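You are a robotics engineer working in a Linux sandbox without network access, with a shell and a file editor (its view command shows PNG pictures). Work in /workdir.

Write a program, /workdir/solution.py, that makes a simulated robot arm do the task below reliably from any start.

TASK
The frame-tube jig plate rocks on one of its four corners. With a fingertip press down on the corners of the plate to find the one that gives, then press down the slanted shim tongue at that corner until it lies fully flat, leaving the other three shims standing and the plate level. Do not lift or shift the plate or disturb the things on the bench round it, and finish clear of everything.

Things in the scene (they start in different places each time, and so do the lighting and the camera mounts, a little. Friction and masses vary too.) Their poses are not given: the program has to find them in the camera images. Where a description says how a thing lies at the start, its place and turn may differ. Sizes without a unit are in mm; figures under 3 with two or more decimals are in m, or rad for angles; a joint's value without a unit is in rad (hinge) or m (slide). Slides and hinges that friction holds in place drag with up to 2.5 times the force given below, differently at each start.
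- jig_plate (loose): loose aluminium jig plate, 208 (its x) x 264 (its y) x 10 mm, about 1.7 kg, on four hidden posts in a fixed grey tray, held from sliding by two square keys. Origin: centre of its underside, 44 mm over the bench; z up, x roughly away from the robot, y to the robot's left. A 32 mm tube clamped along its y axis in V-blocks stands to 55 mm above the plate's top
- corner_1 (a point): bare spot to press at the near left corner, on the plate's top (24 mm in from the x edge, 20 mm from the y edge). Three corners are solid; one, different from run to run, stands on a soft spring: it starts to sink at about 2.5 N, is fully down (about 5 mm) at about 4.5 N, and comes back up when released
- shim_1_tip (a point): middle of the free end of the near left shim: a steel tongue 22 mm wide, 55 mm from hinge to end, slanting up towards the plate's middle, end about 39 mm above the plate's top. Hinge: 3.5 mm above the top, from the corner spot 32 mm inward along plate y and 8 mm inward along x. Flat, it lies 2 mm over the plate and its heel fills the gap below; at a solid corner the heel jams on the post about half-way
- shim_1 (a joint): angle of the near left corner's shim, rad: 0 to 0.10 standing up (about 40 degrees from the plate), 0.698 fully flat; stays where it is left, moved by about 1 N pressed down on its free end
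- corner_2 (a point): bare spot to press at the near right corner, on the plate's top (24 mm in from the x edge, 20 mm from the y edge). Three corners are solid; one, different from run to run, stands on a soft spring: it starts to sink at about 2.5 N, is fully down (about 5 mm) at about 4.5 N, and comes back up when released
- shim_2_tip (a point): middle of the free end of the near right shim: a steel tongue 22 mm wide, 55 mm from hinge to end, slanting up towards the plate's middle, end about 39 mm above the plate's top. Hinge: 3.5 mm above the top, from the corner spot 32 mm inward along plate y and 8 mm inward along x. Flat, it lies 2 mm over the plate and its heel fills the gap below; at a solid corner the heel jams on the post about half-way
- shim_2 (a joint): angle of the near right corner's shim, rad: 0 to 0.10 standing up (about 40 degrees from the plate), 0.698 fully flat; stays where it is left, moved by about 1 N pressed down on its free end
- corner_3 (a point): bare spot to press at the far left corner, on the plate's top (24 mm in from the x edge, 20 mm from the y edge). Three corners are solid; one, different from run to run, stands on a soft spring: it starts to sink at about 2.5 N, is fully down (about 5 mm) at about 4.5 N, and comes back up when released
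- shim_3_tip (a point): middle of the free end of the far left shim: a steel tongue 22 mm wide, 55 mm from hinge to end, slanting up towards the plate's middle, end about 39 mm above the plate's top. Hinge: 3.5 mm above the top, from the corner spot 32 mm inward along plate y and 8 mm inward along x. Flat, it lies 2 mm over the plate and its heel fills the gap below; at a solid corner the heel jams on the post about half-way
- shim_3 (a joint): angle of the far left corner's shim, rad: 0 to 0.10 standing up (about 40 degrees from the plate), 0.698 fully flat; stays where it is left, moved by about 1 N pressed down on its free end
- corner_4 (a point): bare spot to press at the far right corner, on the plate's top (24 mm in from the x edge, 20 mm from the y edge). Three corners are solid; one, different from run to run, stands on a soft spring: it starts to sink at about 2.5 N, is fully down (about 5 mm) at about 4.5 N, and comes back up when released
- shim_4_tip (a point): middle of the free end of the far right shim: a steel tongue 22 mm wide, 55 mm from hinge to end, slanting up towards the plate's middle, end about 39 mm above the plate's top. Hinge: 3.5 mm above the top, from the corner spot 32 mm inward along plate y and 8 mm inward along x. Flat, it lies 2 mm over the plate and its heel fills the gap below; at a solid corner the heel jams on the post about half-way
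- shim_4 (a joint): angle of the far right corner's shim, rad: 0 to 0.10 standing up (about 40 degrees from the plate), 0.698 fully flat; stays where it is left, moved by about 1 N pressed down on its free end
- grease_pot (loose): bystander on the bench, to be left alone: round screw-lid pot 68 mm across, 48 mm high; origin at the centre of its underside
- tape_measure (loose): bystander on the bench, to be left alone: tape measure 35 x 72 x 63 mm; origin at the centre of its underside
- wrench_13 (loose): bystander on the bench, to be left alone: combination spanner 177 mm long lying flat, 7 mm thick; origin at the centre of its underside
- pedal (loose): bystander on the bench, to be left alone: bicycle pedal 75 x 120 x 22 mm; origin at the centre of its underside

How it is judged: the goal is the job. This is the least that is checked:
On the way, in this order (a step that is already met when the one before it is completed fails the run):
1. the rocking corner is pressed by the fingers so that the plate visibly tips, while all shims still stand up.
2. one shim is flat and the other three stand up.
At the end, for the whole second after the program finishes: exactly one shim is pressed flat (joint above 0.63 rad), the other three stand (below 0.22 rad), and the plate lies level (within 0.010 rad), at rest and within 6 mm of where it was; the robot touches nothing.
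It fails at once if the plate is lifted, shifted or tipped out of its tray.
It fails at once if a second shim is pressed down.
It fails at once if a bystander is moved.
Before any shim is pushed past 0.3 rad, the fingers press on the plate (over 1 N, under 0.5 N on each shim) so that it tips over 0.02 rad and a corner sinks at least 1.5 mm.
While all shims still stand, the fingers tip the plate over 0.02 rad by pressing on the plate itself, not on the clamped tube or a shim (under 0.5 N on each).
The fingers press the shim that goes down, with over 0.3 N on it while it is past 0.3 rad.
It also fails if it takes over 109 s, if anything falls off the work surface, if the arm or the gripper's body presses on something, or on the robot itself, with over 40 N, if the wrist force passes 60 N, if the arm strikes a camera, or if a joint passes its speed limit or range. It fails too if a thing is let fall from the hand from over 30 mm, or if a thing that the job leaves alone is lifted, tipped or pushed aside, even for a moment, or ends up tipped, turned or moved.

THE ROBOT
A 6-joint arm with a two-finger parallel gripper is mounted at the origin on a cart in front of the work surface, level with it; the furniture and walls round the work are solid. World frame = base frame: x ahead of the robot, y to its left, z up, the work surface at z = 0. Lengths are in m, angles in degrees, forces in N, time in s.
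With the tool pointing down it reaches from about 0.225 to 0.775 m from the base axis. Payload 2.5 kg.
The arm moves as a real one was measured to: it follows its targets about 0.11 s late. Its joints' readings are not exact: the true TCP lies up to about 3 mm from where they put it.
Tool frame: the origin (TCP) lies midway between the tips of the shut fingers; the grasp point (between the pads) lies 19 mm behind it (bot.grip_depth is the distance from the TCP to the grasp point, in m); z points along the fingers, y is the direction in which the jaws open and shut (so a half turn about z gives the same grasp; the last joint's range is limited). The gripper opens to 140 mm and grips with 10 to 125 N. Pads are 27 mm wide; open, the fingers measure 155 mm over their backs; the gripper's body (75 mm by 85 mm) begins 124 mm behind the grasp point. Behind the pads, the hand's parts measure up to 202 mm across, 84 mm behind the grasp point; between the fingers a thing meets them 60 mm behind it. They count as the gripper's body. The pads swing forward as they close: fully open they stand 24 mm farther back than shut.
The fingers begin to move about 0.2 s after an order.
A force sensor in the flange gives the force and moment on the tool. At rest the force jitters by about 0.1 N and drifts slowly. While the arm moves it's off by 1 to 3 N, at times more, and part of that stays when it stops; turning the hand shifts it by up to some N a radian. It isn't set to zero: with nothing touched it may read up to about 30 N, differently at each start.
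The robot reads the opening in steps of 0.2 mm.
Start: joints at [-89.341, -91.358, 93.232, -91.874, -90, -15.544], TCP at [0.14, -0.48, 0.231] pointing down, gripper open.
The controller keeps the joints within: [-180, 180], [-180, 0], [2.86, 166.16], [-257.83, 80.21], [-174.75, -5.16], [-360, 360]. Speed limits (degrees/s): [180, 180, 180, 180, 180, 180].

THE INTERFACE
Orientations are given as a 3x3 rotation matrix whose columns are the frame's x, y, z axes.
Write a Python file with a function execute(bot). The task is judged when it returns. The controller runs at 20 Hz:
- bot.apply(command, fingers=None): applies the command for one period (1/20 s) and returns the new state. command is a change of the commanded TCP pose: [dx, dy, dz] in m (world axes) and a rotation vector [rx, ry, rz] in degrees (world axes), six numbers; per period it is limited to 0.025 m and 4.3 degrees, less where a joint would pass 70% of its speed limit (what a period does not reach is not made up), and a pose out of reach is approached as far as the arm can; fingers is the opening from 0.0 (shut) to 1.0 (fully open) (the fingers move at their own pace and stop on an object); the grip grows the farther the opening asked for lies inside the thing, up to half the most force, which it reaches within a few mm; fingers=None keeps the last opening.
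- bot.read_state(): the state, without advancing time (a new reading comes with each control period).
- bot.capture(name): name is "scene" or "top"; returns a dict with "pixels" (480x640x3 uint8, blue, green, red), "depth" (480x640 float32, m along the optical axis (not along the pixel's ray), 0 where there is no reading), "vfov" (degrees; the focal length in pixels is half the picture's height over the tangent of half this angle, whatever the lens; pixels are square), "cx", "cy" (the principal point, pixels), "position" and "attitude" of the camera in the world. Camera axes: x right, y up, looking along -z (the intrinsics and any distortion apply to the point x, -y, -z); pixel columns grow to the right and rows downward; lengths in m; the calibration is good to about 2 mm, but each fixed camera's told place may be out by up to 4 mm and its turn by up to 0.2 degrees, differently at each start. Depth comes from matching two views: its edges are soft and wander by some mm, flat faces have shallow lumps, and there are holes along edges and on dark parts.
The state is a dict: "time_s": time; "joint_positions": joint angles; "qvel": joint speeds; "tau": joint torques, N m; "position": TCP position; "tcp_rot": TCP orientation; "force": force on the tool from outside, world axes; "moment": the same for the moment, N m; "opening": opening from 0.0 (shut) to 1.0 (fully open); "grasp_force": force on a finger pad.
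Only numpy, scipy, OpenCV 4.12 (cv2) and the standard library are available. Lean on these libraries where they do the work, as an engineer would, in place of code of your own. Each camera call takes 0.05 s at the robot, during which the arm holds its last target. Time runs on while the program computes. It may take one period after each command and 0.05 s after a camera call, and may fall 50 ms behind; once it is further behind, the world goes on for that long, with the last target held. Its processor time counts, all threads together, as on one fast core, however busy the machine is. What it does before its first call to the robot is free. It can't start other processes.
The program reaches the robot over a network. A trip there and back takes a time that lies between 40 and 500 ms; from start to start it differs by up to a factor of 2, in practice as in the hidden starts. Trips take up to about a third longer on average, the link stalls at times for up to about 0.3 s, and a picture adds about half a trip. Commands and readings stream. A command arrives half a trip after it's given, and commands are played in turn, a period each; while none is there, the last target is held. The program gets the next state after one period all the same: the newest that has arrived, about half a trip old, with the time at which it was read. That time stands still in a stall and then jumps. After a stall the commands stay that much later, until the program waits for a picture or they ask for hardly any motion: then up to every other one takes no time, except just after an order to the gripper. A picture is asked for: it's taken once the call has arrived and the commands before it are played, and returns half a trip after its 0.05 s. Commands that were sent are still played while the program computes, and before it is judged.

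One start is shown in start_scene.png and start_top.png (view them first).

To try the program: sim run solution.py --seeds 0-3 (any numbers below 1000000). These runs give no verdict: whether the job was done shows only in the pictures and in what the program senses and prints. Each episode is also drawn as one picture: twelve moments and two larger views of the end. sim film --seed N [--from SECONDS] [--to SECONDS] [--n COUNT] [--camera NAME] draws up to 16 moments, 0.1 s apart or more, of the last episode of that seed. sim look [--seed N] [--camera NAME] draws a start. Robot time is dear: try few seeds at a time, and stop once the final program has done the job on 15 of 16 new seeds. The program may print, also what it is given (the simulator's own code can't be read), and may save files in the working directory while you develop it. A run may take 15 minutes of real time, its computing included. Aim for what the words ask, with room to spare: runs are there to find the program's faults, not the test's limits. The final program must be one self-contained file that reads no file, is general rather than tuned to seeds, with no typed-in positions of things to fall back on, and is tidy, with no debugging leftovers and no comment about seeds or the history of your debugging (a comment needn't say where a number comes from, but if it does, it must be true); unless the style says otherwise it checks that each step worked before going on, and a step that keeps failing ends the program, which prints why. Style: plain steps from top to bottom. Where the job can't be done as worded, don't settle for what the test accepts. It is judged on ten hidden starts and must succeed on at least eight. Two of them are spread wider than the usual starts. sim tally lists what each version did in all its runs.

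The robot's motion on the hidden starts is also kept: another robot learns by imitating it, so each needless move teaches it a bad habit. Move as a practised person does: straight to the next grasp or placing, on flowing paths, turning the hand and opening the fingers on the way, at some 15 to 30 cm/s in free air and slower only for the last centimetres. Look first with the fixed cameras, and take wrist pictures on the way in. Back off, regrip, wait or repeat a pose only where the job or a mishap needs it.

View /workdir/start_scene.png

View /workdir/start_top.png

```bash
cd /workdir; ls -la; sim --help; sim run --help; sim look --help; sim film --help; nproc; python3 -c "import matplotlib; print(1)"
```

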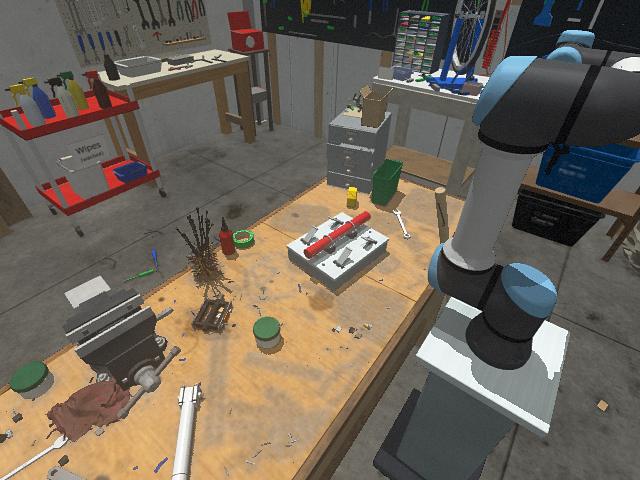

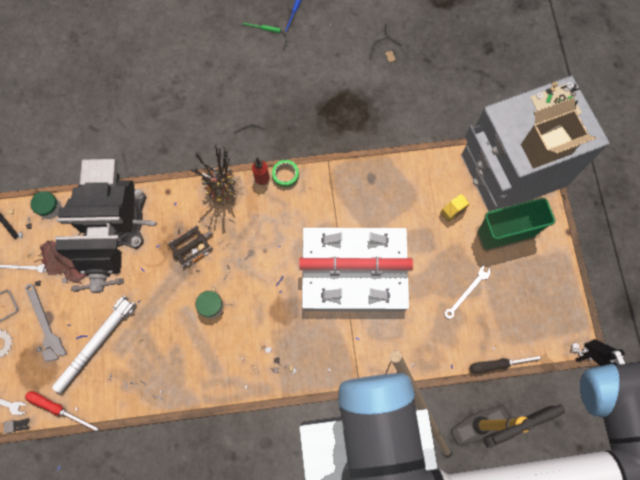

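```text
total 960
drwxr-xr-x  3 agent agent   4096 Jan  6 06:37 .
drwxr-xr-x 23 root  root    4096 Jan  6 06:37 ..
drwxr-xr-x  2 agent agent   4096 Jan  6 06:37 pics
-rw-r--r--  1 agent agent 563153 Jan  1  1970 start_scene.png
-rw-r--r--  1 agent agent 402778 Jan  1  1970 start_top.png
usage: sim [-h] {run,look,film,tally} ...

positional arguments:
  {run,look,film,tally}

options:
  -h, --help            show this help message and exit
usage: sim run [-h] [--seeds SEEDS] [--film] program

positional arguments:
  program

options:
  -h, --help     show this help message and exit
  --seeds SEEDS
  --film
usage: sim look [-h] [--seed SEED] [--camera CAMERA]

options:
  -h, --help       show this help message and exit
  --seed SEED
  --camera CAMERA
usage: sim film [-h] [--seed SEED] [--from START] [--to STOP] [--n N]
                [--camera CAMERA]

options:
  -h, --help       show this help message and exit
  --seed SEED
  --from START
  --to STOP
  --n N
  --camera CAMERA
4
Traceback (most recent call last):
  File "<string>", line 1, in <module>
    import matplotlib; print(1)
    ^^^^^^^^^^^^^^^^^
ModuleNotFoundError: No module named 'matplotlib'
```

```bash
cd /workdir; mkdir -p dev; cat > dev/cap.py <<'E'
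import pickle,time,numpy as np
def execute(bot):
    s=bot.read_state(); print(s, [a for a in dir(bot) if not a.startswith('_')])
    d={'s':s}
    for n in ('top','scene'):
        d[n]=bot.capture(n); print(bot.read_state()['time_s'],{k:v for k,v in d[n].items() if k not in('pixels','depth')})
    d['top2']=bot.capture('top')
    pickle.dump(d,open('/workdir/dev/cap_%d.pkl'%(time.time()*1000),'wb'))
E
sim run dev/cap.py --seeds 0-3; ls dev pics
```

```text
seed 0: ran (2.88 s)
  peaks (forces smoothed over 0.04 s; joint_speed as a share of its limit): {'wrist_N': 0.02, 'joint_speed': 0.0}
  printed:
    {'time_s': 0.0, 'joint_positions': array([-89.34153818, -91.35812043,  93.23237997, -91.87378245,
           -90.00021046, -15.5454909 ]), 'qvel': array([ 0.02476716, -0.01822711, -0.05648707, -0.02646517, -0.04905193,
            0.01117922]), 'tau': array([ 3.25728074e-02, -2.24891411e+01, -2.36960026e+01, -2.67759404e+00,
           -4.07192563e-03,  1.59268390e-02]), 'position': array([ 0.13952578, -0.48014257,  0.23119296]), 'tcp_rot': array([[ 2.79057354e-01, -9.60274436e-01, -3.76865468e-06],
           [-9.60274436e-01, -2.79057354e-01,  8.28403228e-06],
           [-9.00661524e-06,  1.30722262e-06, -1.00000000e+00]]), 'force': array([  5.10052412,   9.27740401, -15.50610979]), 'moment': array([ 0.31627355, -0.02378362,  0.09045409]), 'grasp_force': 0.0, 'opening': 0.9995571428571428} ['PlanningError', 'apply', 'capture', 'grip_depth', 'read_state']
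    0.35 {'vfov': 41.65170601588272, 'cx': 324.30042844762687, 'cy': 250.79085108783912, 'position': array([0.154907  , 0.12523095, 1.60192401]), 'attitude': array([[-0.16878585,  0.95282504, -0.25226134],
           [-0.98565151, -0.16275868,  0.04472931],
           [ 0.00156148,  0.25619144,  0.9666248 ]])}
    0.8917 {'vfov': 69.92753520459088, 'cx': 318.4445422139999, 'cy': 236.4902668093735, 'position': array([0.04973191, 0.67388359, 0.75495689]), 'attitude': array([[-0.81913808,  0.35712229, -0.4488613 ],
           [-0.57324243, -0.5371686 ,  0.61874309],
           [-0.02014724,  0.76414237,  0.64473291]])}
seed 1: ran (2.65 s)
  peaks (forces smoothed over 0.04 s; joint_speed as a share of its limit): {'wrist_N': 0.02, 'joint_speed': 0.0}
  printed:
    {'time_s': 0.0, 'joint_positions': array([-89.34153818, -91.35812043,  93.23169242, -91.87378245,
           -90.00021046, -15.5441158 ]), 'qvel': array([-0.00874488,  0.00539655, -0.04933953, -0.00831297,  0.04420162,
            0.05346372]), 'tau': array([  0.04117915, -22.54118364, -23.67635992,  -2.67170017,
             0.03978407,   0.03701002]), 'position': array([ 0.13952583, -0.48014685,  0.23119886]), 'tcp_rot': array([[ 2.79034307e-01, -9.60281133e-01, -3.63074980e-06],
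           [-9.60281133e-01, -2.79034307e-01, -3.71517528e-06],
           [ 2.55450898e-06,  4.52320189e-06, -1.00000000e+00]]), 'force': array([ 1.23629277, -9.21931057, -4.00857503]), 'moment': array([ 0.02550985, -0.00329508,  0.02528437]), 'grasp_force': 0.0, 'opening': 0.9995571428571428} ['PlanningError', 'apply', 'capture', 'grip_depth', 'read_state']
    0.3 {'vfov': 41.65170601588272, 'cx': 324.30042844762687, 'cy': 250.79085108783912, 'position': array([0.15715678, 0.11378539, 1.59902825]), 'attitude': array([[-0.23493974,  0.94383755, -0.23232303],
           [-0.9719875 , -0.22974903,  0.04955485],
           [-0.00660426,  0.23745748,  0.97137548]])}
    0.7417 {'vfov': 69.92753520459088, 'cx': 318.4445422139999, 'cy': 236.4902668093735, 'position': array([0.06503778, 0.69168424, 0.75954145]), 'attitude': array([[-0.7896693 ,  0.39436666, -0.46999716],
           [-0.61352055, -0.51239753,  0.60086713],
           [-0.00386342,  0.76283924,  0.64657665]])}
seed 2: ran (2.79 s)
  peaks (forces smoothed over 0.04 s; joint_speed as a share of its limit): {'wrist_N': 0.02, 'joint_speed': 0.0}
  printed:
    {'time_s': 0.0, 'joint_positions': array([-89.34085063, -91.35812043,  93.23237997, -91.87378245,
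           -90.00021046, -15.5441158 ]), 'qvel': array([-0.01478816, -0.02486017,  0.02286042,  0.01118884,  0.02071996,
           -0.02445452]), 'tau': array([ 3.27153804e-02, -2.25761672e+01, -2.36975535e+01, -2.67838522e+00,
           -4.70760342e-04, -2.85362440e-02]), 'position': array([ 0.13953155, -0.48014089,  0.23119296]), 'tcp_rot': array([[ 2.79045831e-01, -9.60277785e-01, -3.76875409e-06],
           [-9.60277785e-01, -2.79045831e-01,  8.28398706e-06],
           [-9.00658386e-06,  1.30743878e-06, -1.00000000e+00]]), 'force': array([ -0.38605387,  -3.20490441, -13.40669277]), 'moment': array([ 0.06170039, -0.20466942,  0.04803366]), 'grasp_force': 0.0, 'opening': 0.9995571428571428} ['PlanningError', 'apply', 'capture', 'grip_depth', 'read_state']
    0.3417 {'vfov': 41.65170601588272, 'cx': 324.30042844762687, 'cy': 250.79085108783912, 'position': array([0.14167542, 0.10721728, 1.62566272]), 'attitude': array([[-0.19504768,  0.94918761, -0.24698033],
           [-0.98075393, -0.19102388,  0.04039301],
           [-0.0088386 ,  0.2501055 ,  0.96817825]])}
    0.85 {'vfov': 69.92753520459088, 'cx': 318.4445422139999, 'cy': 236.4902668093735, 'position': array([0.04570785, 0.67197216, 0.76553199]), 'attitude': array([[-0.79695317,  0.39300318, -0.45870921],
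           [-0.60403837, -0.51623444,  0.60715702],
           [ 0.00181315,  0.76095368,  0.64880368]])}
seed 3: ran (3.12 s)
  peaks (forces smoothed over 0.04 s; joint_speed as a share of its limit): {'wrist_N': 0.02, 'joint_speed': 0.0}
  printed:
    {'time_s': 0.0, 'joint_positions': array([-89.34085063, -91.35812043,  93.23169242, -91.87378245,
           -89.99952291, -15.5441158 ]), 'qvel': array([-0.02276898,  0.02106699, -0.00265333,  0.02083554, -0.01821765,
           -0.01307414]), 'tau': array([-5.01588988e-04, -2.26349430e+01, -2.37064946e+01, -2.63385995e+00,
            1.82572626e-02, -5.63950893e-03]), 'position': array([ 0.13953572, -0.48014513,  0.23119886]), 'tcp_rot': array([[ 2.79045831e-01, -9.60277785e-01,  8.36850070e-06],
           [-9.60277785e-01, -2.79045831e-01, -3.57716998e-06],
           [ 5.77027209e-06, -7.03789095e-06, -1.00000000e+00]]), 'force': array([4.49296391, 0.2386376 , 0.92098463]), 'moment': array([-0.00935712, -0.05722487,  0.04076632]), 'grasp_force': 0.0, 'opening': 0.9995571428571428} ['PlanningError', 'apply', 'capture', 'grip_depth', 'read_state']
    0.4083 {'vfov': 41.65170601588272, 'cx': 324.30042844762687, 'cy': 250.79085108783912, 'position': array([0.15715845, 0.10666665, 1.62100154]), 'attitude': array([[-1.67982762e-01,  9.56650222e-01, -2.37912053e-01],
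           [-9.85789799e-01, -1.63142801e-01,  4.00362069e-02],
           [-5.12992548e-04,  2.41256668e-01,  9.70461208e-01]])}
    0.9917 {'vfov': 69.92753520459088, 'cx': 318.4445422139999, 'cy': 236.4902668093735, 'position': array([0.05461006, 0.68319661, 0.76965121]), 'attitude': array([[-0.78551458,  0.41172266, -0.46200789],
           [-0.6185931 , -0.50117913,  0.60511325],
           [ 0.01759012,  0.76112018,  0.64837232]])}
4 run
dev:
cap.py
cap_1799217481986.pkl
cap_1799217482087.pkl
cap_1799217482091.pkl
cap_1799217482147.pkl

pics:
```

```bash
cd /workdir; cat > dev/view.py <<'E'
import pickle,glob,numpy as np,cv2
def cloud(c):
    f=240/np.tan(np.radians(c['vfov']/2)); v,u=np.mgrid[:480,:640]; d=c['depth']
    return np.stack([(u-c['cx'])/f*d,-(v-c['cy'])/f*d,-d],-1)@c['attitude'].T+c['position']
def proj(c,P):
    f=240/np.tan(np.radians(c['vfov']/2)); q=(P-c['position'])@c['attitude']
    return np.stack([c['cx']+f*q[...,0]/-q[...,2],c['cy']-f*q[...,1]/-q[...,2]],-1)
if __name__=='__main__':
  for n in('top','scene'):
    rows=[]
    for fn in sorted(glob.glob('dev/cap_*.pkl'))[:4]:
        d=pickle.load(open(fn,'rb')); c=d[n]; P=cloud(c)
        m=(c['depth']>0)&(abs(P[...,2]-.054)<.01)&(c['pixels'].min(2)>130)&(P[...,0]>.3)&(P[...,0]<.8)&(abs(P[...,1])<.3)
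        ctr=np.median(P[m],0); print(n,ctr)
        u,v=proj(c,ctr).astype(int)
        sl=np.s_[v-60:v+60,u-75:u+75]
        z=cv2.applyColorMap(np.clip((P[...,2]+.01)/.13*255,0,255).astype(np.uint8),cv2.COLORMAP_TURBO); z[c['depth']==0]=0
        rows.append(cv2.resize(np.vstack([c['pixels'][sl],z[sl]]),None,fx=3.4,fy=3.4,interpolation=cv2.INTER_CUBIC))
    cv2.imwrite(f'dev/{n}.png',np.hstack(rows))
E
python3 dev/view.py
```

View /workdir/dev/top.png

View /workdir/dev/scene.png

```text
top [0.57309273 0.13195189 0.05225529]
top [0.5467005  0.04756448 0.05637531]
top [ 0.50672398 -0.12291367  0.05479446]
top [ 0.56731438 -0.03946738  0.05882852]
scene [0.56443632 0.14321706 0.05207884]
scene [0.50635673 0.06485918 0.05609297]
scene [ 0.49721899 -0.09697465  0.05635457]
scene [ 0.55322831 -0.00819901  0.04983208]
```

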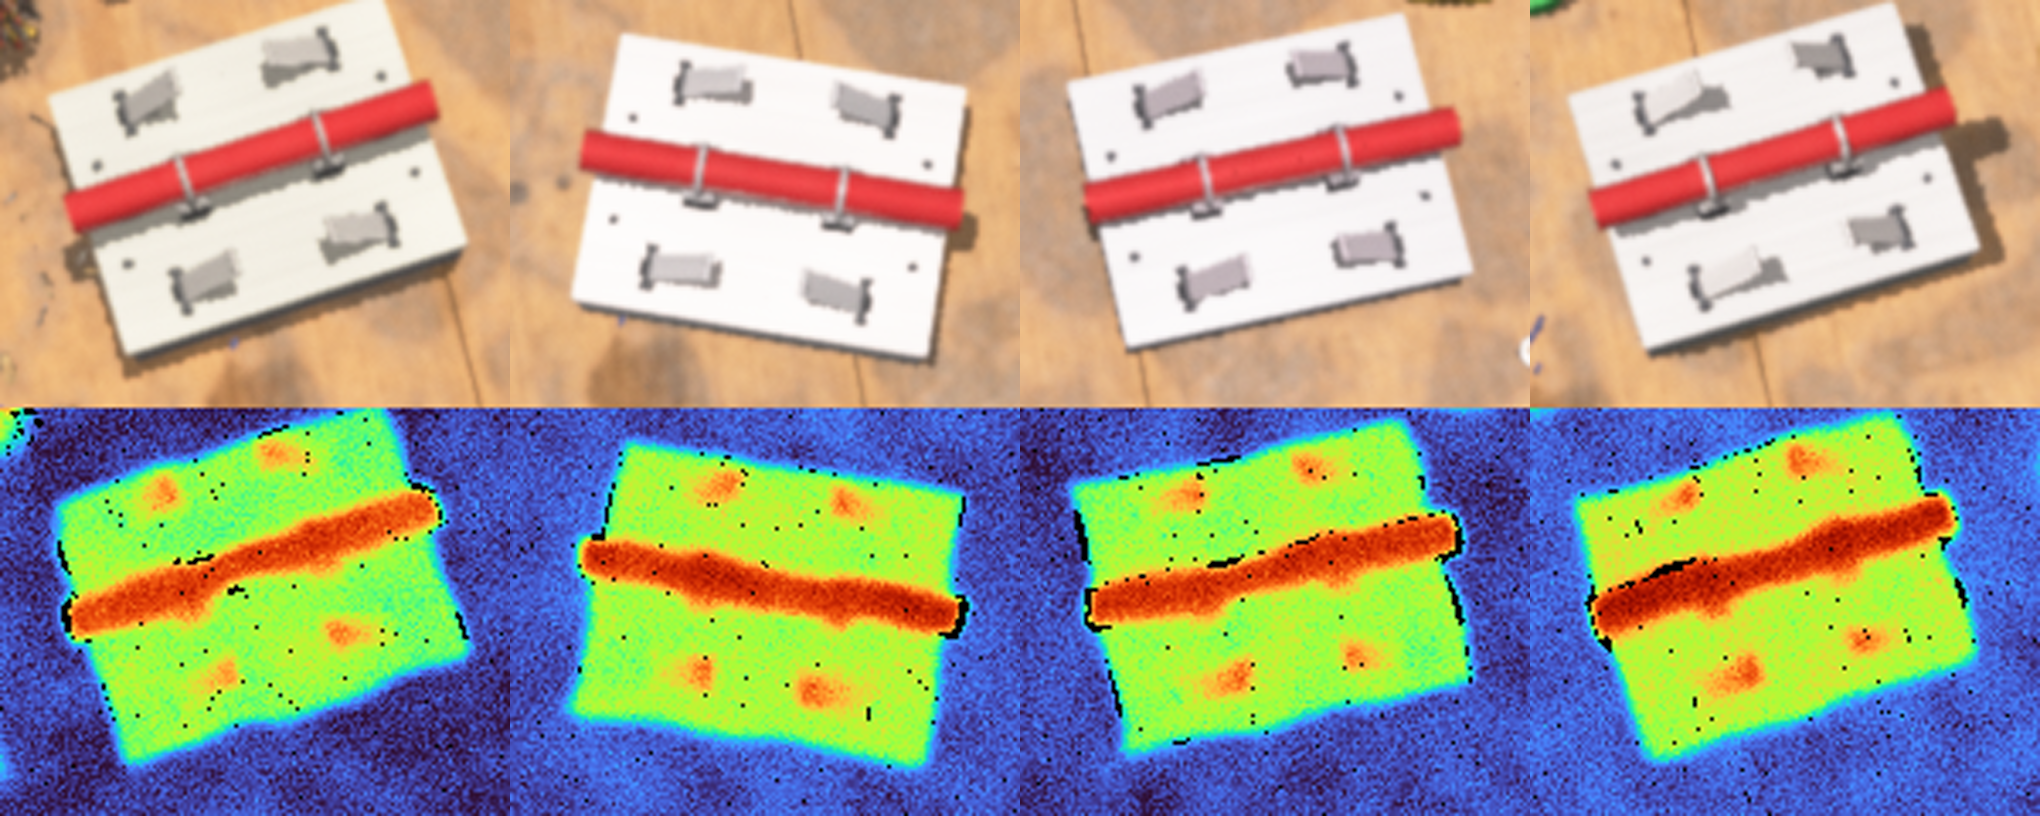

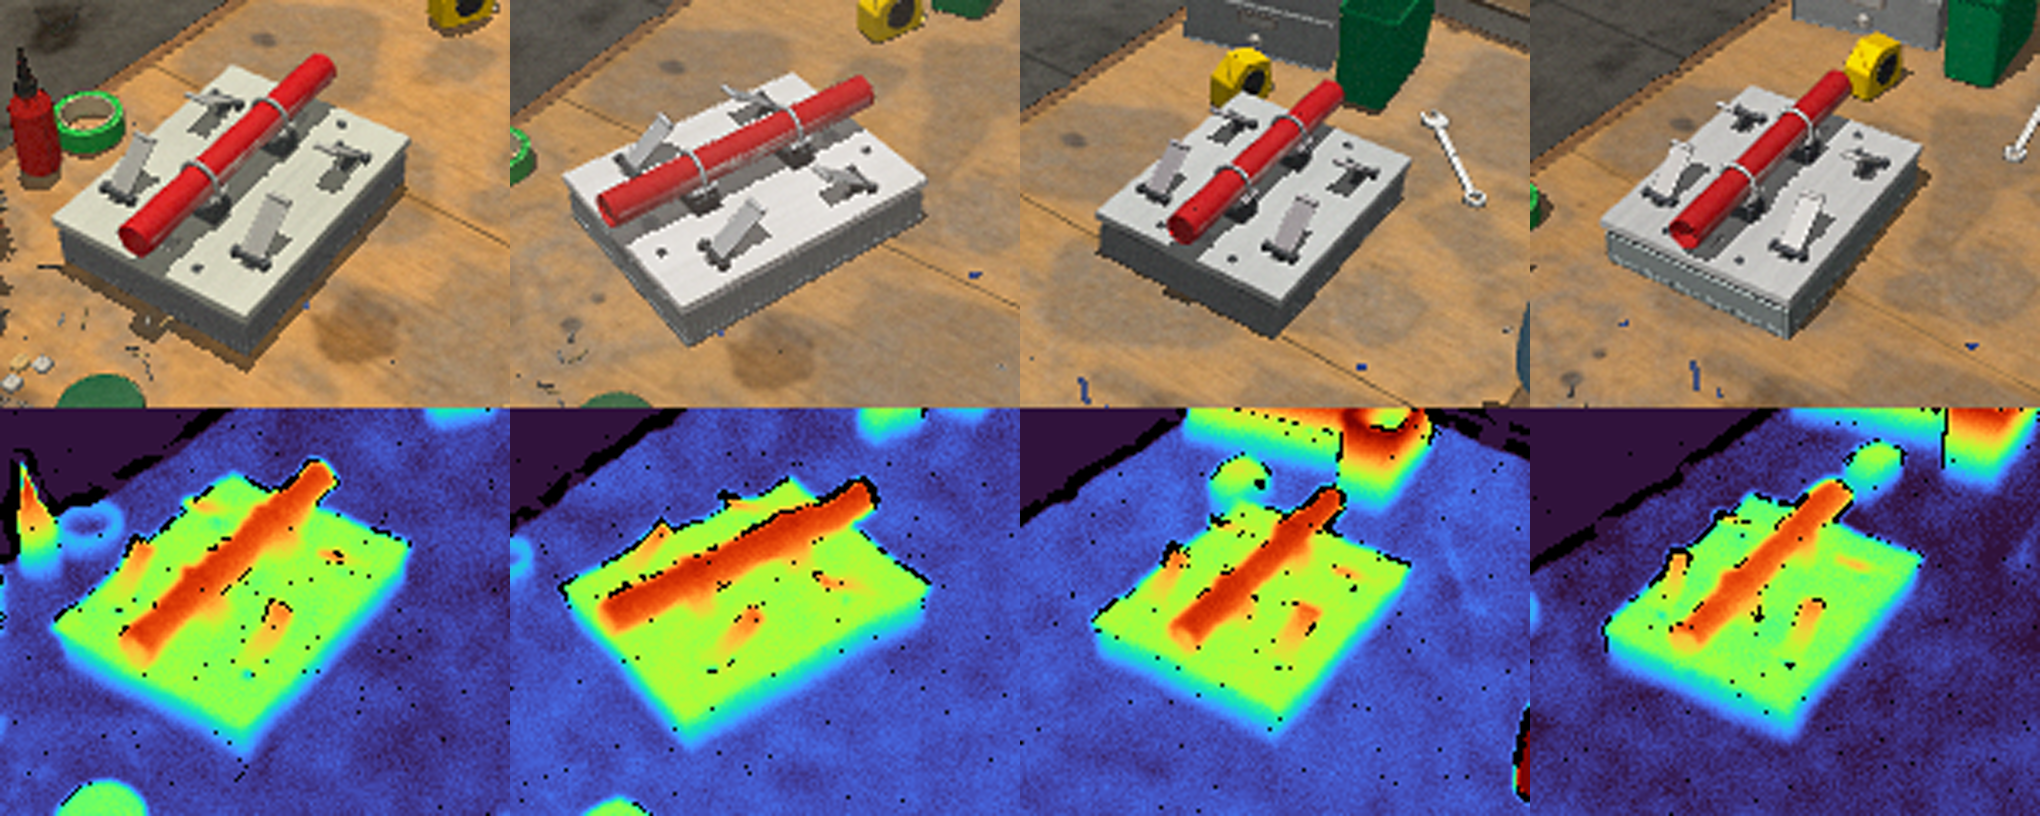

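```bash
cd /workdir; cat > dev/per.py <<'E'
import pickle,glob,time,numpy as np,cv2
from scipy import ndimage, optimize
from view import cloud,proj
TOP=.054; HALF=np.array([.104,.132])
def rot2(a): return np.array([[np.cos(a),-np.sin(a)],[np.sin(a),np.cos(a)]])
def coarse(c):
    P=cloud(c); z=P[...,2]; b,g,r=np.moveaxis(c['pixels'].astype(int),2,0)
    ok=(c['depth']>0)&(np.hypot(P[...,0],P[...,1])<1.0)&(P[...,0]>.15)
    m=(ok&(z>.03)&(z<.13)).astype(np.uint8)
    flat=ok&(abs(z-TOP)<.012)&(b>.8*r)&(b>90)
    m=cv2.morphologyEx((flat|(ok&(z>TOP)&(z<.13)&(r>1.6*g))).astype(np.uint8),cv2.MORPH_CLOSE,np.ones((7,7),np.uint8))
    m=cv2.morphologyEx(m,cv2.MORPH_OPEN,np.ones((7,7),np.uint8))
    n,l=cv2.connectedComponents(m); k=np.bincount(l[flat],minlength=n)[1:].argmax()+1
    ctr,sz,a=cv2.minAreaRect(P[flat&(l==k)][:,:2].astype(np.float32))
    a=np.radians(a)+(np.pi/2 if sz[0]>sz[1] else 0); a=(a+np.pi/2)%np.pi-np.pi/2
    print('coarse',np.round(ctr,4),np.round(sz,3),np.degrees(a))
    return np.array([*ctr,a])
def refine(c,p,free=False):
    t=np.linspace(-.9,.9,40); pts=[];nr=[]
    for ax in(0,1):
        for s in(-1,1):
            q=np.zeros((40,2)); q[:,ax]=s*HALF[ax]; q[:,1-ax]=t*HALF[1-ax]; n=np.zeros((40,2)); n[:,ax]=s
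            pts.append(q);nr.append(n)
    pts=np.vstack(pts);nr=np.vstack(nr); img=c['pixels'][...,0].astype(np.float32)
    off=np.arange(-.012,.01201,.0005)
    for it in range(3):
        W=(pts[:,None]+nr[:,None]*off[None,:,None])@rot2(p[2]).T+p[:2]
        uv=proj(c,np.dstack([W,np.full(W.shape[:2],TOP)])).astype(np.float32)
        pr=cv2.remap(img,uv[...,0],uv[...,1],cv2.INTER_LINEAR)
        g=-ndimage.gaussian_filter1d(pr,3,axis=1,order=1); e=off[g.argmax(1)]
        A=np.c_[nr,pts[:,0]*nr[:,1]-pts[:,1]*nr[:,0],abs(nr)]
        r=optimize.least_squares(lambda x:A@x-e,np.zeros(5),loss='cauchy',f_scale=.001)
        p=p+[*(rot2(p[2])@r.x[:2]),r.x[2]]
    print('  fine',np.round(p[:2]*1000,1),np.degrees(p[2]).round(2),'grow',np.round(r.x[3:]*1000,1),'inl',np.mean(abs(r.fun)<.002))
    return p
for fn in sorted(glob.glob('dev/cap_*.pkl')):
    d=pickle.load(open(fn,'rb')); t=time.time(); p=coarse(d['top'])
    for n in('top','top2','scene'):
        q=refine(d[n],p)
        P=cloud(d[n]); px=d[n]['pixels'].astype(int)
        m=(abs(P[...,2])<.015)&(px[...,2]>1.3*px[...,0])&(np.hypot(*(P[...,:2]-q[:2]).transpose(2,0,1))<.5)&(d[n]['depth']>0)
        A=np.c_[P[m][:,:2]-q[:2],np.ones(m.sum())]; k=np.linalg.lstsq(A,P[m][:,2],rcond=None)[0]
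        L=(P[...,:2]-q[:2])@rot2(q[2]); m=(abs(L)<HALF-.012).all(-1)&(abs(P[...,2]-TOP)<.012)
        print('      bench',np.degrees(k[:2]).round(2),(k[2]*1e3).round(1),'plate',np.median(P[m][:,2])*1e3)
    print(time.time()-t)
    P=cloud(d['top']);z=P[...,2]
    im=cv2.applyColorMap(np.clip(z/.3*255,0,255).astype(np.uint8),cv2.COLORMAP_TURBO)
    for xy in [(.14,-.48),(.3,-.3),(.4,-.2),(.5,0),(.7,-.4),(.3,0)]:
        u=proj(d['top'],np.array([*xy,.1])).astype(int); cv2.putText(im,'.'+str(xy),tuple(u),0,.35,(255,255,255))
cv2.imwrite('dev/h.png',np.hstack([im,d['top']['pixels']]))
E
python3 dev/per.py
```

View /workdir/dev/h.png

```text
coarse [0.6012 0.1283] [0.21  0.265] 4.6312327384948775
  fine [601.5 128. ] 4.68 grow [0.7 0.4] inl 0.9375
      bench [0.1  0.16] -2.8 plate 52.965934134905915
  fine [601.4 128. ] 4.69 grow [0.7 0.4] inl 0.93125
      bench [0.19 0.15] -2.7 plate 53.1841291846471
  fine [604.6 126.3] 4.65 grow [-0.4 -0.9] inl 0.8625
      bench [0.21 0.14] -1.7 plate 52.735255013760195
0.12409186363220215
coarse [0.5608 0.0445] [0.264 0.212] -18.10700225830078
  fine [559.   43.2] -19.09 grow [1.4 1.1] inl 0.9375
      bench [-0.04  0.04] 1.9 plate 57.227948432012624
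  fine [559.   43.2] -19.09 grow [1.4 1.1] inl 0.93125
      bench [-0.05 -0.01] 2.0 plate 57.66707790830961
  fine [550.6  43.9] -19.11 grow [-0.6 -0.1] inl 0.8
      bench [-0.08  0.22] 1.2 plate 56.71820180843812
0.10630345344543457
coarse [ 0.5328 -0.1221] [0.212 0.267] 2.5630166530609118
  fine [ 530.6 -120.6] 2.55 grow [1.2 0.9] inl 0.9375
      bench [-0.03 -0.11] -0.4 plate 55.699462615705464
  fine [ 530.6 -120.6] 2.55 grow [1.1 0.9] inl 0.925
      bench [-0.12 -0.13] -0.3 plate 55.25233489459358
  fine [ 533.5 -118.1] 2.62 grow [0.5 0.7] inl 0.85625
      bench [ 0.17 -0.16] 1.6 plate 57.023100762437664
0.09212732315063477
coarse [ 0.5984 -0.0362] [0.215 0.267] 5.839007377624507
  fine [598.2 -33.8] 5.72 grow [1.2 1. ] inl 0.94375
      bench [0.15 0.08] 4.5 plate 60.12878093073226
  fine [598.2 -33.8] 5.71 grow [1.2 1. ] inl 0.93125
      bench [0.16 0.05] 4.7 plate 59.752590019139795
  fine [589.7 -25.3] 5.62 grow [-0.6 -1.3] inl 0.74375
      bench [0.19 0.2 ] -5.1 plate 50.68935188232715
0.09955739974975586
```

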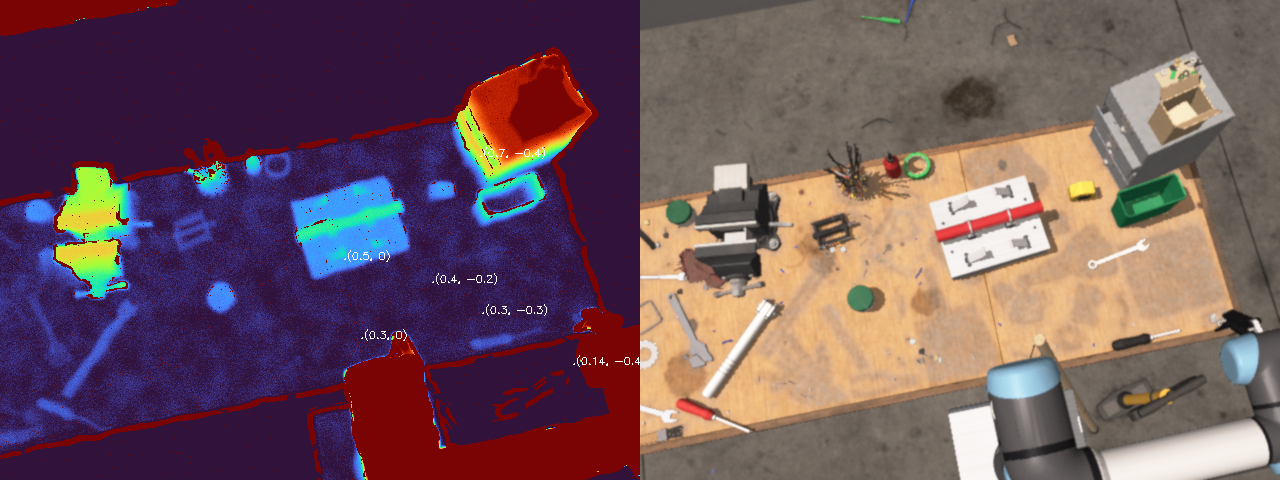

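```bash
cd /workdir; cat > dev/stick.py <<'E'
import pickle,glob,numpy as np
from view import cloud
for fn in sorted(glob.glob('dev/cap_*.pkl')):
    c=pickle.load(open(fn,'rb'))['scene'];P=cloud(c);px=c['pixels'].astype(int)
    m=(c['depth']>0)&(P[...,0]>.15)&(P[...,0]<.45)&(abs(P[...,1]+.15)<.3)&(P[...,2]>.05)&(px[...,2]>1.2*px[...,0])
    Q=P[m]; print(len(Q), Q[np.argsort(Q[:,2])[[len(Q)//10,-10]]] if len(Q)>20 else '')
E
python3 dev/stick.py
cat > dev/head.py <<'E'
import numpy as np, cv2, pickle, time
from scipy import ndimage, optimize
from scipy.spatial.transform import Rotation
E
sed -n '/^def cloud/,/^if __name/p' dev/view.py | head -n -1 >> dev/head.py
sed -n '/^TOP/,/^for fn/p' dev/per.py | head -n -1 >> dev/head.py
cat dev/head.py - > dev/exp1.py <<'E'
def execute(bot):
    s=bot.read_state(); cmd=s['position'].copy(); R=s['tcp_rot'].copy(); log=[]
    a=bot.capture('top'); b=bot.capture('scene'); p=coarse(a); p=(refine(a,p)+refine(b,p))/2
    c,sn=np.cos(p[2]),np.sin(p[2])
    def W(x,y,z): return np.array([*(rot2(p[2])@[x,y]+p[:2]),TOP+z])
    def step(q,rv=np.zeros(3),tag=0):
        nonlocal cmd
        s=bot.apply([*(q-cmd),*rv],0.0); cmd=q.copy(); log.append([tag,s['time_s'],*cmd,*s['position'],*s['force'],*s['moment']]); return s
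    def move(q,T,rv=np.zeros(3),tag=0):
        n=int(T*20); q0=cmd.copy(); u=np.linspace(0,1,n+1); u=u**3*(10-15*u+6*u*u)
        for i in range(n): s=step(q0+(q-q0)*u[i+1],rv*(u[i+1]-u[i]),tag)
        return s
    G=np.array([[c,sn,0],[sn,-c,0],[0,0,-1]])
    rv=Rotation.from_matrix(G@R.T).as_rotvec(degrees=True); print(rv)
    for k,(sx,sy) in enumerate([(-1,-1),(-1,1),(1,1),(1,-1)]):
        move(W(sx*.08,sy*.112,.08),3 if k==0 else 1.3,rv if k==0 else np.zeros(3),10*k)
        move(W(sx*.08,sy*.112,.007),.9,tag=10*k)
        for i in range(12): s=step(cmd,tag=10*k+1)
        f0=s['force'][2]
        while s['force'][2]-f0<7 and cmd[2]>TOP-.012: s=step(cmd-[0,0,.00015],tag=10*k+2)
        for i in range(14): s=step(cmd,tag=10*k+3)
        move(W(sx*.08,sy*.112,.08),.9,tag=10*k+4)
    print(s['joint_positions'])
    np.save('/workdir/dev/exp1.npy',log)
E
sim run dev/exp1.py --seeds 0
python3 -c "
import numpy as np
np.set_printoptions(precision=2,suppress=True,linewidth=200,threshold=10**6)
L=np.load('dev/exp1.npy')
for i,r in enumerate(L):
  if r[0]%10 in(1,2,3) and i%2==0 or i%6==0: print(i,int(r[0]),'t%.2f cz%.2f z%.2f'%(r[1],r[4]*1e3,r[7]*1e3),r[8:11])
"; ls pics
```

```text
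651 [[ 0.21773193 -0.09518878  0.18526039]
 [ 0.15463486 -0.44045364  0.60462509]]
487 [[ 0.20572491 -0.08139664  0.1905977 ]
 [ 0.15634121  0.0651694   0.52505571]]
542 [[ 0.22476821 -0.07832366  0.18840516]
 [ 0.17258678  0.07045699  0.5771454 ]]
501 [[ 0.21646055 -0.08254992  0.17073655]
 [ 0.17678598  0.06978043  0.56331224]]
seed 0: ran (33.7 s)
  peaks (forces smoothed over 0.04 s; joint_speed as a share of its limit): {'wrist_N': 35.54, 'joint_speed': 0.27}
  printed:
    coarse [0.5608 0.0445] [0.264 0.212] -18.10700225830078
      fine [559.   43.2] -19.09 grow [1.4 1.1] inl 0.9375
      fine [550.6  43.9] -19.11 grow [-0.6 -0.1] inl 0.8
    [-3.34970594e-04 -4.25826335e-04  5.46958035e+01]
    [ -21.35940824  -72.08198674   97.55225257 -115.58392193  -90.02014939
       -2.27028797]
seed 0 drawn, picture: /workdir/pics/film_5_0.png
1 run
0 0 t0.94 cz231.19 z231.19 [  4.95   8.83 -15.4 ]
6 0 t1.27 cz229.91 z231.21 [  5.35   9.44 -15.88]
12 0 t1.54 cz224.24 z230.85 [  4.72   9.03 -15.93]
18 0 t1.83 cz213.13 z227.69 [  4.09   9.07 -15.92]
24 0 t2.13 cz197.50 z220.61 [  2.99   8.84 -15.68]
30 0 t2.47 cz179.56 z206.44 [  2.21   9.53 -15.61]
36 0 t2.73 cz162.09 z191.49 [  1.3    9.49 -16.96]
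42 0 t3.02 cz147.78 z174.43 [ -1.2    7.25 -14.98]
48 0 t3.33 cz138.46 z156.85 [ -1.94   8.12 -16.2 ]
54 0 t3.63 cz134.49 z144.11 [ -3.57   7.27 -16.99]
60 0 t3.96 cz133.89 z136.27 [ -4.09   7.26 -15.65]
66 0 t4.26 cz112.22 z134.12 [ -3.16   6.36 -15.82]
72 0 t4.53 cz70.85 z131.23 [ -4.12   6.86 -14.78]
78 1 t4.88 cz61.00 z92.00 [ -4.21   6.6  -16.04]
80 1 t4.97 cz61.00 z79.49 [ -4.21   6.59 -15.68]
82 1 t5.07 cz61.00 z69.06 [ -3.87   6.26 -16.56]
84 1 t5.17 cz61.00 z63.28 [ -4.95   5.58 -15.87]
86 1 t5.23 cz61.00 z61.71 [ -4.23   6.37 -15.27]
88 1 t5.37 cz61.00 z61.05 [ -3.85   6.72 -15.35]
90 2 t5.46 cz60.85 z61.00 [ -4.37   6.32 -15.47]
92 2 t5.57 cz60.55 z61.01 [ -4.3    6.49 -15.43]
94 2 t5.67 cz60.25 z61.00 [ -3.9    6.68 -15.34]
96 2 t5.77 cz59.95 z61.00 [ -4.18   6.65 -15.72]
98 2 t5.83 cz59.65 z60.96 [ -4.22   6.62 -15.55]
100 2 t5.97 cz59.35 z60.59 [ -4.12   6.61 -15.25]
102 2 t6.07 cz59.05 z60.31 [ -4.01   6.9  -15.27]
104 2 t6.16 cz58.75 z60.04 [ -4.04   7.06 -15.71]
106 2 t6.25 cz58.45 z59.77 [ -4.05   6.86 -15.77]
108 2 t6.35 cz58.15 z59.48 [ -3.8    7.12 -15.53]
110 2 t6.42 cz57.85 z59.30 [ -4.05   6.84 -15.98]
112 2 t6.58 cz57.55 z58.87 [ -4.06   6.92 -15.74]
114 2 t6.66 cz57.25 z58.62 [ -3.95   7.26 -15.39]
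116 2 t6.77 cz56.95 z58.29 [ -4.11   6.96 -15.7 ]
118 2 t6.86 cz56.65 z58.03 [ -4.61   7.24 -15.79]
120 2 t6.97 cz56.35 z57.69 [ -4.66   7.09 -15.62]
122 2 t7.07 cz56.05 z57.39 [ -4.45   7.14 -15.68]
124 2 t7.17 cz55.75 z57.10 [ -4.37   7.41 -15.31]
126 2 t7.25 cz55.45 z56.85 [ -4.33   7.27 -16.01]
128 2 t7.37 cz55.15 z56.49 [ -4.24   7.3  -15.9 ]
130 2 t7.47 cz54.85 z56.17 [ -3.75   6.91 -16.09]
132 2 t7.56 cz54.55 z55.96 [ -3.59   6.97 -15.68]
134 2 t7.63 cz54.25 z55.76 [ -3.62   7.09 -15.68]
136 2 t7.75 cz53.95 z55.42 [ -3.67   7.33 -16.11]
138 2 t7.86 cz53.65 z55.29 [-7.46  8.52 -6.76]
140 3 t7.97 cz53.65 z55.22 [-8.37  8.29 -2.51]
142 3 t8.07 cz53.65 z55.18 [-8.88  8.8   2.4 ]
144 3 t8.18 cz53.65 z55.12 [-10.     8.67   6.9 ]
146 3 t8.25 cz53.65 z55.08 [-11.01   8.16  10.63]
148 3 t8.36 cz53.65 z55.06 [-11.53   8.04  12.39]
150 3 t8.46 cz53.65 z55.05 [-11.46   8.44  12.56]
152 3 t8.57 cz53.65 z55.06 [-11.55   8.42  12.65]
156 4 t8.77 cz59.79 z55.05 [-11.64   8.28  12.44]
162 4 t9.06 cz102.13 z55.19 [-5.72  6.2  -3.17]
168 4 t9.36 cz133.07 z76.28 [ -3.41   7.67 -16.83]
174 10 t9.66 cz134.00 z120.91 [ -3.95   5.65 -14.96]
180 10 t9.95 cz134.00 z133.85 [ -4.22   6.07 -15.11]
186 10 t10.26 cz134.00 z134.05 [ -5.45   5.54 -16.08]
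192 10 t10.53 cz134.00 z134.14 [ -3.92   5.76 -15.48]
198 10 t10.85 cz133.16 z134.07 [ -4.11   8.3  -16.28]
204 10 t11.15 cz105.04 z133.98 [ -4.58   6.85 -16.25]
210 10 t11.47 cz66.58 z120.46 [ -3.97   6.87 -16.37]
216 11 t11.77 cz61.00 z80.99 [ -4.43   6.47 -16.21]
218 11 t11.85 cz61.00 z72.48 [ -4.28   6.2  -15.78]
220 11 t11.97 cz61.00 z64.22 [ -3.92   6.94 -16.65]
222 11 t12.07 cz61.00 z61.47 [ -4.02   6.91 -16.1 ]
224 11 t12.17 cz61.00 z61.06 [ -4.08   6.65 -15.78]
226 11 t12.25 cz61.00 z61.01 [ -3.91   6.87 -15.67]
228 12 t12.33 cz60.70 z61.01 [ -3.84   6.99 -15.44]
230 12 t12.47 cz60.40 z61.00 [ -4.28   6.93 -15.35]
232 12 t12.55 cz60.10 z61.00 [ -4.07   6.72 -15.53]
234 12 t12.67 cz59.80 z60.99 [ -4.4    6.65 -15.62]
236 12 t12.78 cz59.50 z60.81 [ -4.16   7.07 -15.73]
238 12 t12.82 cz59.20 z60.69 [ -3.89   6.99 -15.92]
240 12 t12.95 cz58.90 z60.29 [ -4.07   6.65 -15.59]
242 12 t13.06 cz58.60 z59.98 [ -3.62   6.62 -15.57]
244 12 t13.17 cz58.30 z59.64 [ -3.89   7.03 -15.15]
246 12 t13.27 cz58.00 z59.35 [ -4.     6.6  -15.58]
248 12 t13.35 cz57.70 z59.10 [ -4.14   6.43 -15.2 ]
250 12 t13.43 cz57.40 z58.84 [ -4.77   6.85 -15.18]
252 12 t13.57 cz57.10 z58.42 [ -4.39   6.54 -15.59]
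254 12 t13.66 cz56.80 z58.20 [ -4.15   6.35 -15.43]
256 12 t13.73 cz56.50 z57.99 [ -3.97   6.68 -15.31]
258 12 t13.86 cz56.20 z57.62 [ -4.45   6.49 -15.42]
260 12 t13.97 cz55.90 z57.29 [ -4.79   6.77 -15.15]
262 12 t14.07 cz55.60 z57.00 [ -4.53   7.14 -15.33]
264 12 t14.12 cz55.30 z56.82 [ -4.56   7.13 -15.42]
266 12 t14.28 cz55.00 z56.37 [ -4.49   6.93 -15.25]
268 12 t14.34 cz54.70 z56.16 [ -4.71   6.82 -15.34]
270 12 t14.47 cz54.40 z55.79 [ -4.33   6.57 -15.2 ]
272 12 t14.57 cz54.10 z55.49 [ -4.45   6.46 -15.01]
274 12 t14.66 cz53.80 z55.32 [ -6.     6.53 -12.88]
276 12 t14.78 cz53.50 z55.04 [ -5.77   6.69 -12.43]
278 12 t14.85 cz53.20 z54.84 [ -6.08   6.4  -12.02]
280 12 t14.97 cz52.90 z54.50 [ -6.26   6.63 -11.68]
282 12 t15.07 cz52.60 z54.22 [ -6.46   6.91 -11.65]
284 12 t15.14 cz52.30 z54.00 [ -6.87   7.01 -11.54]
286 12 t15.24 cz52.00 z53.69 [ -6.36   6.94 -11.09]
288 12 t15.36 cz51.70 z53.36 [ -6.63   6.62 -11.08]
290 12 t15.47 cz51.40 z53.02 [ -7.02   6.73 -11.15]
292 12 t15.56 cz51.10 z52.77 [ -7.18   6.37 -10.74]
294 12 t15.63 cz50.80 z52.55 [ -6.52   6.93 -10.94]
296 12 t15.77 cz50.50 z52.14 [ -6.57   7.05 -10.43]
298 12 t15.87 cz50.20 z51.86 [ -7.06   7.63 -10.49]
300 12 t15.97 cz49.90 z51.56 [ -6.91   7.84 -10.5 ]
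302 12 t16.07 cz49.60 z51.27 [ -6.99   7.55 -10.48]
304 12 t16.17 cz49.30 z50.97 [ -7.21   7.82 -10.09]
306 12 t16.27 cz49.00 z50.65 [-7.36  7.87 -9.62]
308 12 t16.37 cz48.70 z50.39 [-7.74  7.69 -9.4 ]
310 13 t16.40 cz48.55 z50.30 [-8.26  7.66 -8.32]
312 13 t16.57 cz48.55 z50.11 [-7.85  7.88 -4.07]
314 13 t16.62 cz48.55 z50.08 [-8.4   7.88 -2.71]
316 13 t16.73 cz48.55 z49.97 [-8.99  8.13  0.39]
318 13 t16.87 cz48.55 z49.87 [-9.42  7.9   2.99]
320 13 t16.97 cz48.55 z49.85 [-9.89  7.48  3.4 ]
322 13 t17.04 cz48.55 z49.86 [-10.16   7.41   3.81]
324 14 t17.17 cz48.68 z49.86 [-9.8   7.49  3.7 ]
330 14 t17.47 cz74.05 z49.85 [-9.69  7.29  3.62]
336 14 t17.74 cz122.47 z56.50 [ -5.54   7.08 -15.44]
342 20 t18.07 cz134.00 z100.48 [ -4.31   7.93 -15.53]
348 20 t18.37 cz134.00 z131.84 [ -4.43   6.04 -15.07]
354 20 t18.64 cz134.00 z133.99 [ -5.61   7.44 -15.77]
360 20 t18.94 cz134.00 z134.23 [ -4.4    7.08 -15.95]
366 20 t19.26 cz134.00 z134.11 [ -4.6    6.62 -16.12]
372 20 t19.57 cz124.15 z133.88 [ -3.16   6.71 -15.31]
378 20 t19.87 cz82.78 z131.98 [ -4.51   6.39 -15.18]
384 20 t20.18 cz61.11 z103.08 [ -3.67   6.46 -14.67]
386 21 t20.24 cz61.00 z93.25 [ -4.39   6.58 -15.9 ]
388 21 t20.36 cz61.00 z77.45 [ -4.76   6.24 -16.61]
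390 21 t20.46 cz61.00 z67.68 [ -4.06   7.04 -16.49]
392 21 t20.55 cz61.00 z62.91 [ -3.68   6.51 -16.24]
394 21 t20.67 cz61.00 z61.14 [ -3.54   7.2  -15.9 ]
396 21 t20.75 cz61.00 z61.02 [ -3.53   7.01 -15.42]
398 22 t20.85 cz60.85 z60.99 [ -3.87   6.93 -15.35]
400 22 t20.95 cz60.55 z61.01 [ -3.64   7.34 -15.38]
402 22 t21.03 cz60.25 z61.01 [ -3.64   7.14 -15.52]
404 22 t21.18 cz59.95 z61.01 [ -4.01   7.07 -15.42]
406 22 t21.27 cz59.65 z60.93 [ -3.64   7.27 -15.47]
408 22 t21.37 cz59.35 z60.69 [ -3.92   7.32 -15.29]
410 22 t21.44 cz59.05 z60.47 [ -3.93   7.54 -15.22]
412 22 t21.51 cz58.75 z60.27 [ -4.04   7.68 -15.7 ]
414 22 t21.64 cz58.45 z59.87 [ -3.83   7.51 -16.1 ]
416 22 t21.76 cz58.15 z59.52 [ -3.78   7.7  -15.71]
418 22 t21.87 cz57.85 z59.20 [ -3.51   7.39 -15.28]
420 22 t21.97 cz57.55 z58.91 [ -3.83   7.4  -15.45]
422 22 t22.07 cz57.25 z58.60 [ -3.56   7.29 -15.09]
424 22 t22.11 cz56.95 z58.47 [ -3.87   7.26 -15.65]
426 22 t22.15 cz56.65 z58.34 [ -4.25   7.51 -15.7 ]
428 22 t22.36 cz56.35 z57.71 [ -4.11   7.67 -15.27]
430 22 t22.44 cz56.05 z57.50 [ -3.78   7.55 -15.62]
432 22 t22.56 cz55.75 z57.40 [ -3.75   7.15 -15.51]
434 22 t22.66 cz55.45 z57.23 [ -4.02   7.26 -15.5 ]
436 22 t22.77 cz55.15 z56.89 [ -3.72   7.14 -15.95]
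438 22 t22.88 cz54.85 z56.59 [ -4.06   7.85 -15.47]
440 22 t22.98 cz54.55 z56.29 [ -3.67   7.54 -15.34]
442 22 t23.07 cz54.25 z56.02 [ -4.24   6.75 -15.32]
444 22 t23.17 cz53.95 z55.73 [ -3.9    6.97 -15.38]
446 22 t23.24 cz53.65 z55.66 [ -5.93   6.67 -11.7 ]
448 22 t23.37 cz53.35 z55.59 [-7.74  6.94 -7.47]
450 23 t23.43 cz53.35 z55.56 [-8.53  6.75 -5.94]
452 23 t23.57 cz53.35 z55.47 [-10.41   6.54  -1.59]
454 23 t23.64 cz53.35 z55.44 [-11.54   6.2    0.53]
456 23 t23.77 cz53.35 z55.38 [-13.57   6.1    4.38]
458 23 t23.86 cz53.35 z55.34 [-15.1    5.93   7.19]
460 23 t23.98 cz53.35 z55.32 [-16.1    5.88   8.83]
462 23 t24.03 cz53.35 z55.32 [-15.99   5.64   8.75]
468 24 t24.38 cz70.28 z55.32 [-16.07   6.02   8.63]
474 24 t24.66 cz117.07 z55.51 [-10.33   6.52  -4.13]
480 24 t24.98 cz134.00 z80.94 [ -3.86   6.41 -16.57]
486 30 t25.27 cz134.00 z123.60 [ -3.86   5.95 -15.46]
492 30 t25.52 cz134.00 z133.88 [ -3.83   7.34 -15.51]
498 30 t25.87 cz134.00 z133.97 [ -3.45   7.78 -15.63]
504 30 t26.17 cz134.00 z134.08 [ -4.23   7.12 -16.41]
510 30 t26.43 cz128.42 z134.05 [ -4.16   5.08 -15.86]
516 30 t26.77 cz89.96 z133.44 [ -4.07   6.72 -15.66]
522 30 t26.92 cz61.84 z128.11 [ -4.15   6.95 -15.97]
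526 31 t27.26 cz61.00 z88.14 [ -3.35   6.95 -17.98]
528 31 t27.37 cz61.00 z82.08 [ -3.94   6.28 -14.44]
530 31 t27.44 cz61.00 z75.68 [ -4.32   6.79 -15.04]
532 31 t27.57 cz61.00 z65.46 [ -4.12   6.89 -15.6 ]
534 31 t27.67 cz61.00 z61.87 [ -4.61   6.92 -16.17]
536 31 t27.77 cz61.00 z61.09 [ -4.14   6.91 -15.76]
538 32 t27.87 cz60.70 z61.00 [ -4.62   6.5  -15.65]
540 32 t27.98 cz60.40 z61.00 [ -4.94   6.96 -15.92]
542 32 t28.07 cz60.10 z60.99 [ -4.42   6.5  -15.87]
544 32 t28.18 cz59.80 z60.95 [ -4.59   6.63 -15.65]
546 32 t28.27 cz59.50 z60.74 [ -4.62   6.92 -16.16]
548 32 t28.34 cz59.20 z60.54 [ -4.46   6.96 -15.41]
550 32 t28.42 cz58.90 z60.36 [ -4.65   7.03 -15.21]
552 32 t28.42 cz58.60 z60.36 [ -4.65   7.03 -15.21]
554 32 t28.42 cz58.30 z60.36 [ -4.65   7.03 -15.21]
556 32 t28.75 cz58.00 z59.43 [ -4.05   7.01 -15.81]
558 32 t28.87 cz57.70 z59.36 [ -3.67   7.5  -15.37]
560 32 t28.97 cz57.40 z59.22 [ -3.59   7.15 -15.36]
562 32 t29.06 cz57.10 z58.98 [ -4.04   7.36 -15.35]
564 32 t29.16 cz56.80 z58.66 [ -3.52   6.47 -15.26]
566 32 t29.26 cz56.50 z58.36 [ -4.12   7.09 -15.73]
568 32 t29.36 cz56.20 z58.07 [ -3.84   6.65 -15.53]
570 32 t29.48 cz55.90 z57.72 [ -3.65   6.79 -15.78]
572 32 t29.57 cz55.60 z57.41 [ -4.35   6.82 -15.78]
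574 32 t29.66 cz55.30 z57.18 [ -3.89   6.6  -16.05]
576 32 t29.74 cz55.00 z56.93 [ -3.51   7.19 -15.82]
578 32 t29.87 cz54.70 z56.54 [ -4.15   7.11 -15.63]
580 32 t29.97 cz54.40 z56.25 [ -3.99   7.52 -15.47]
582 32 t30.02 cz54.10 z56.07 [ -4.04   7.43 -15.41]
584 32 t30.13 cz53.80 z55.74 [ -4.17   7.02 -15.59]
586 32 t30.15 cz53.50 z55.70 [ -4.12   6.84 -15.25]
588 32 t30.37 cz53.20 z55.44 [-8.03  8.38 -6.42]
590 33 t30.46 cz53.20 z55.39 [-9.65  8.85 -2.74]
592 33 t30.57 cz53.20 z55.33 [-11.82   9.4    1.48]
594 33 t30.67 cz53.20 z55.27 [-13.53  10.01   5.68]
596 33 t30.73 cz53.20 z55.24 [-14.59  10.27   7.97]
598 33 t30.82 cz53.20 z55.19 [-16.48  10.86  12.17]
600 33 t30.91 cz53.20 z55.15 [-18.54  11.46  15.72]
602 33 t31.06 cz53.20 z55.14 [-19.01  11.56  16.81]
606 34 t31.26 cz59.37 z55.14 [-19.07  11.56  16.76]
612 34 t31.55 cz101.95 z55.27 [-14.85  10.12   6.63]
618 34 t31.82 cz133.07 z71.30 [ -3.44   7.16 -16.05]
film_5_0.png
```

View /workdir/pics/film_5_0.png

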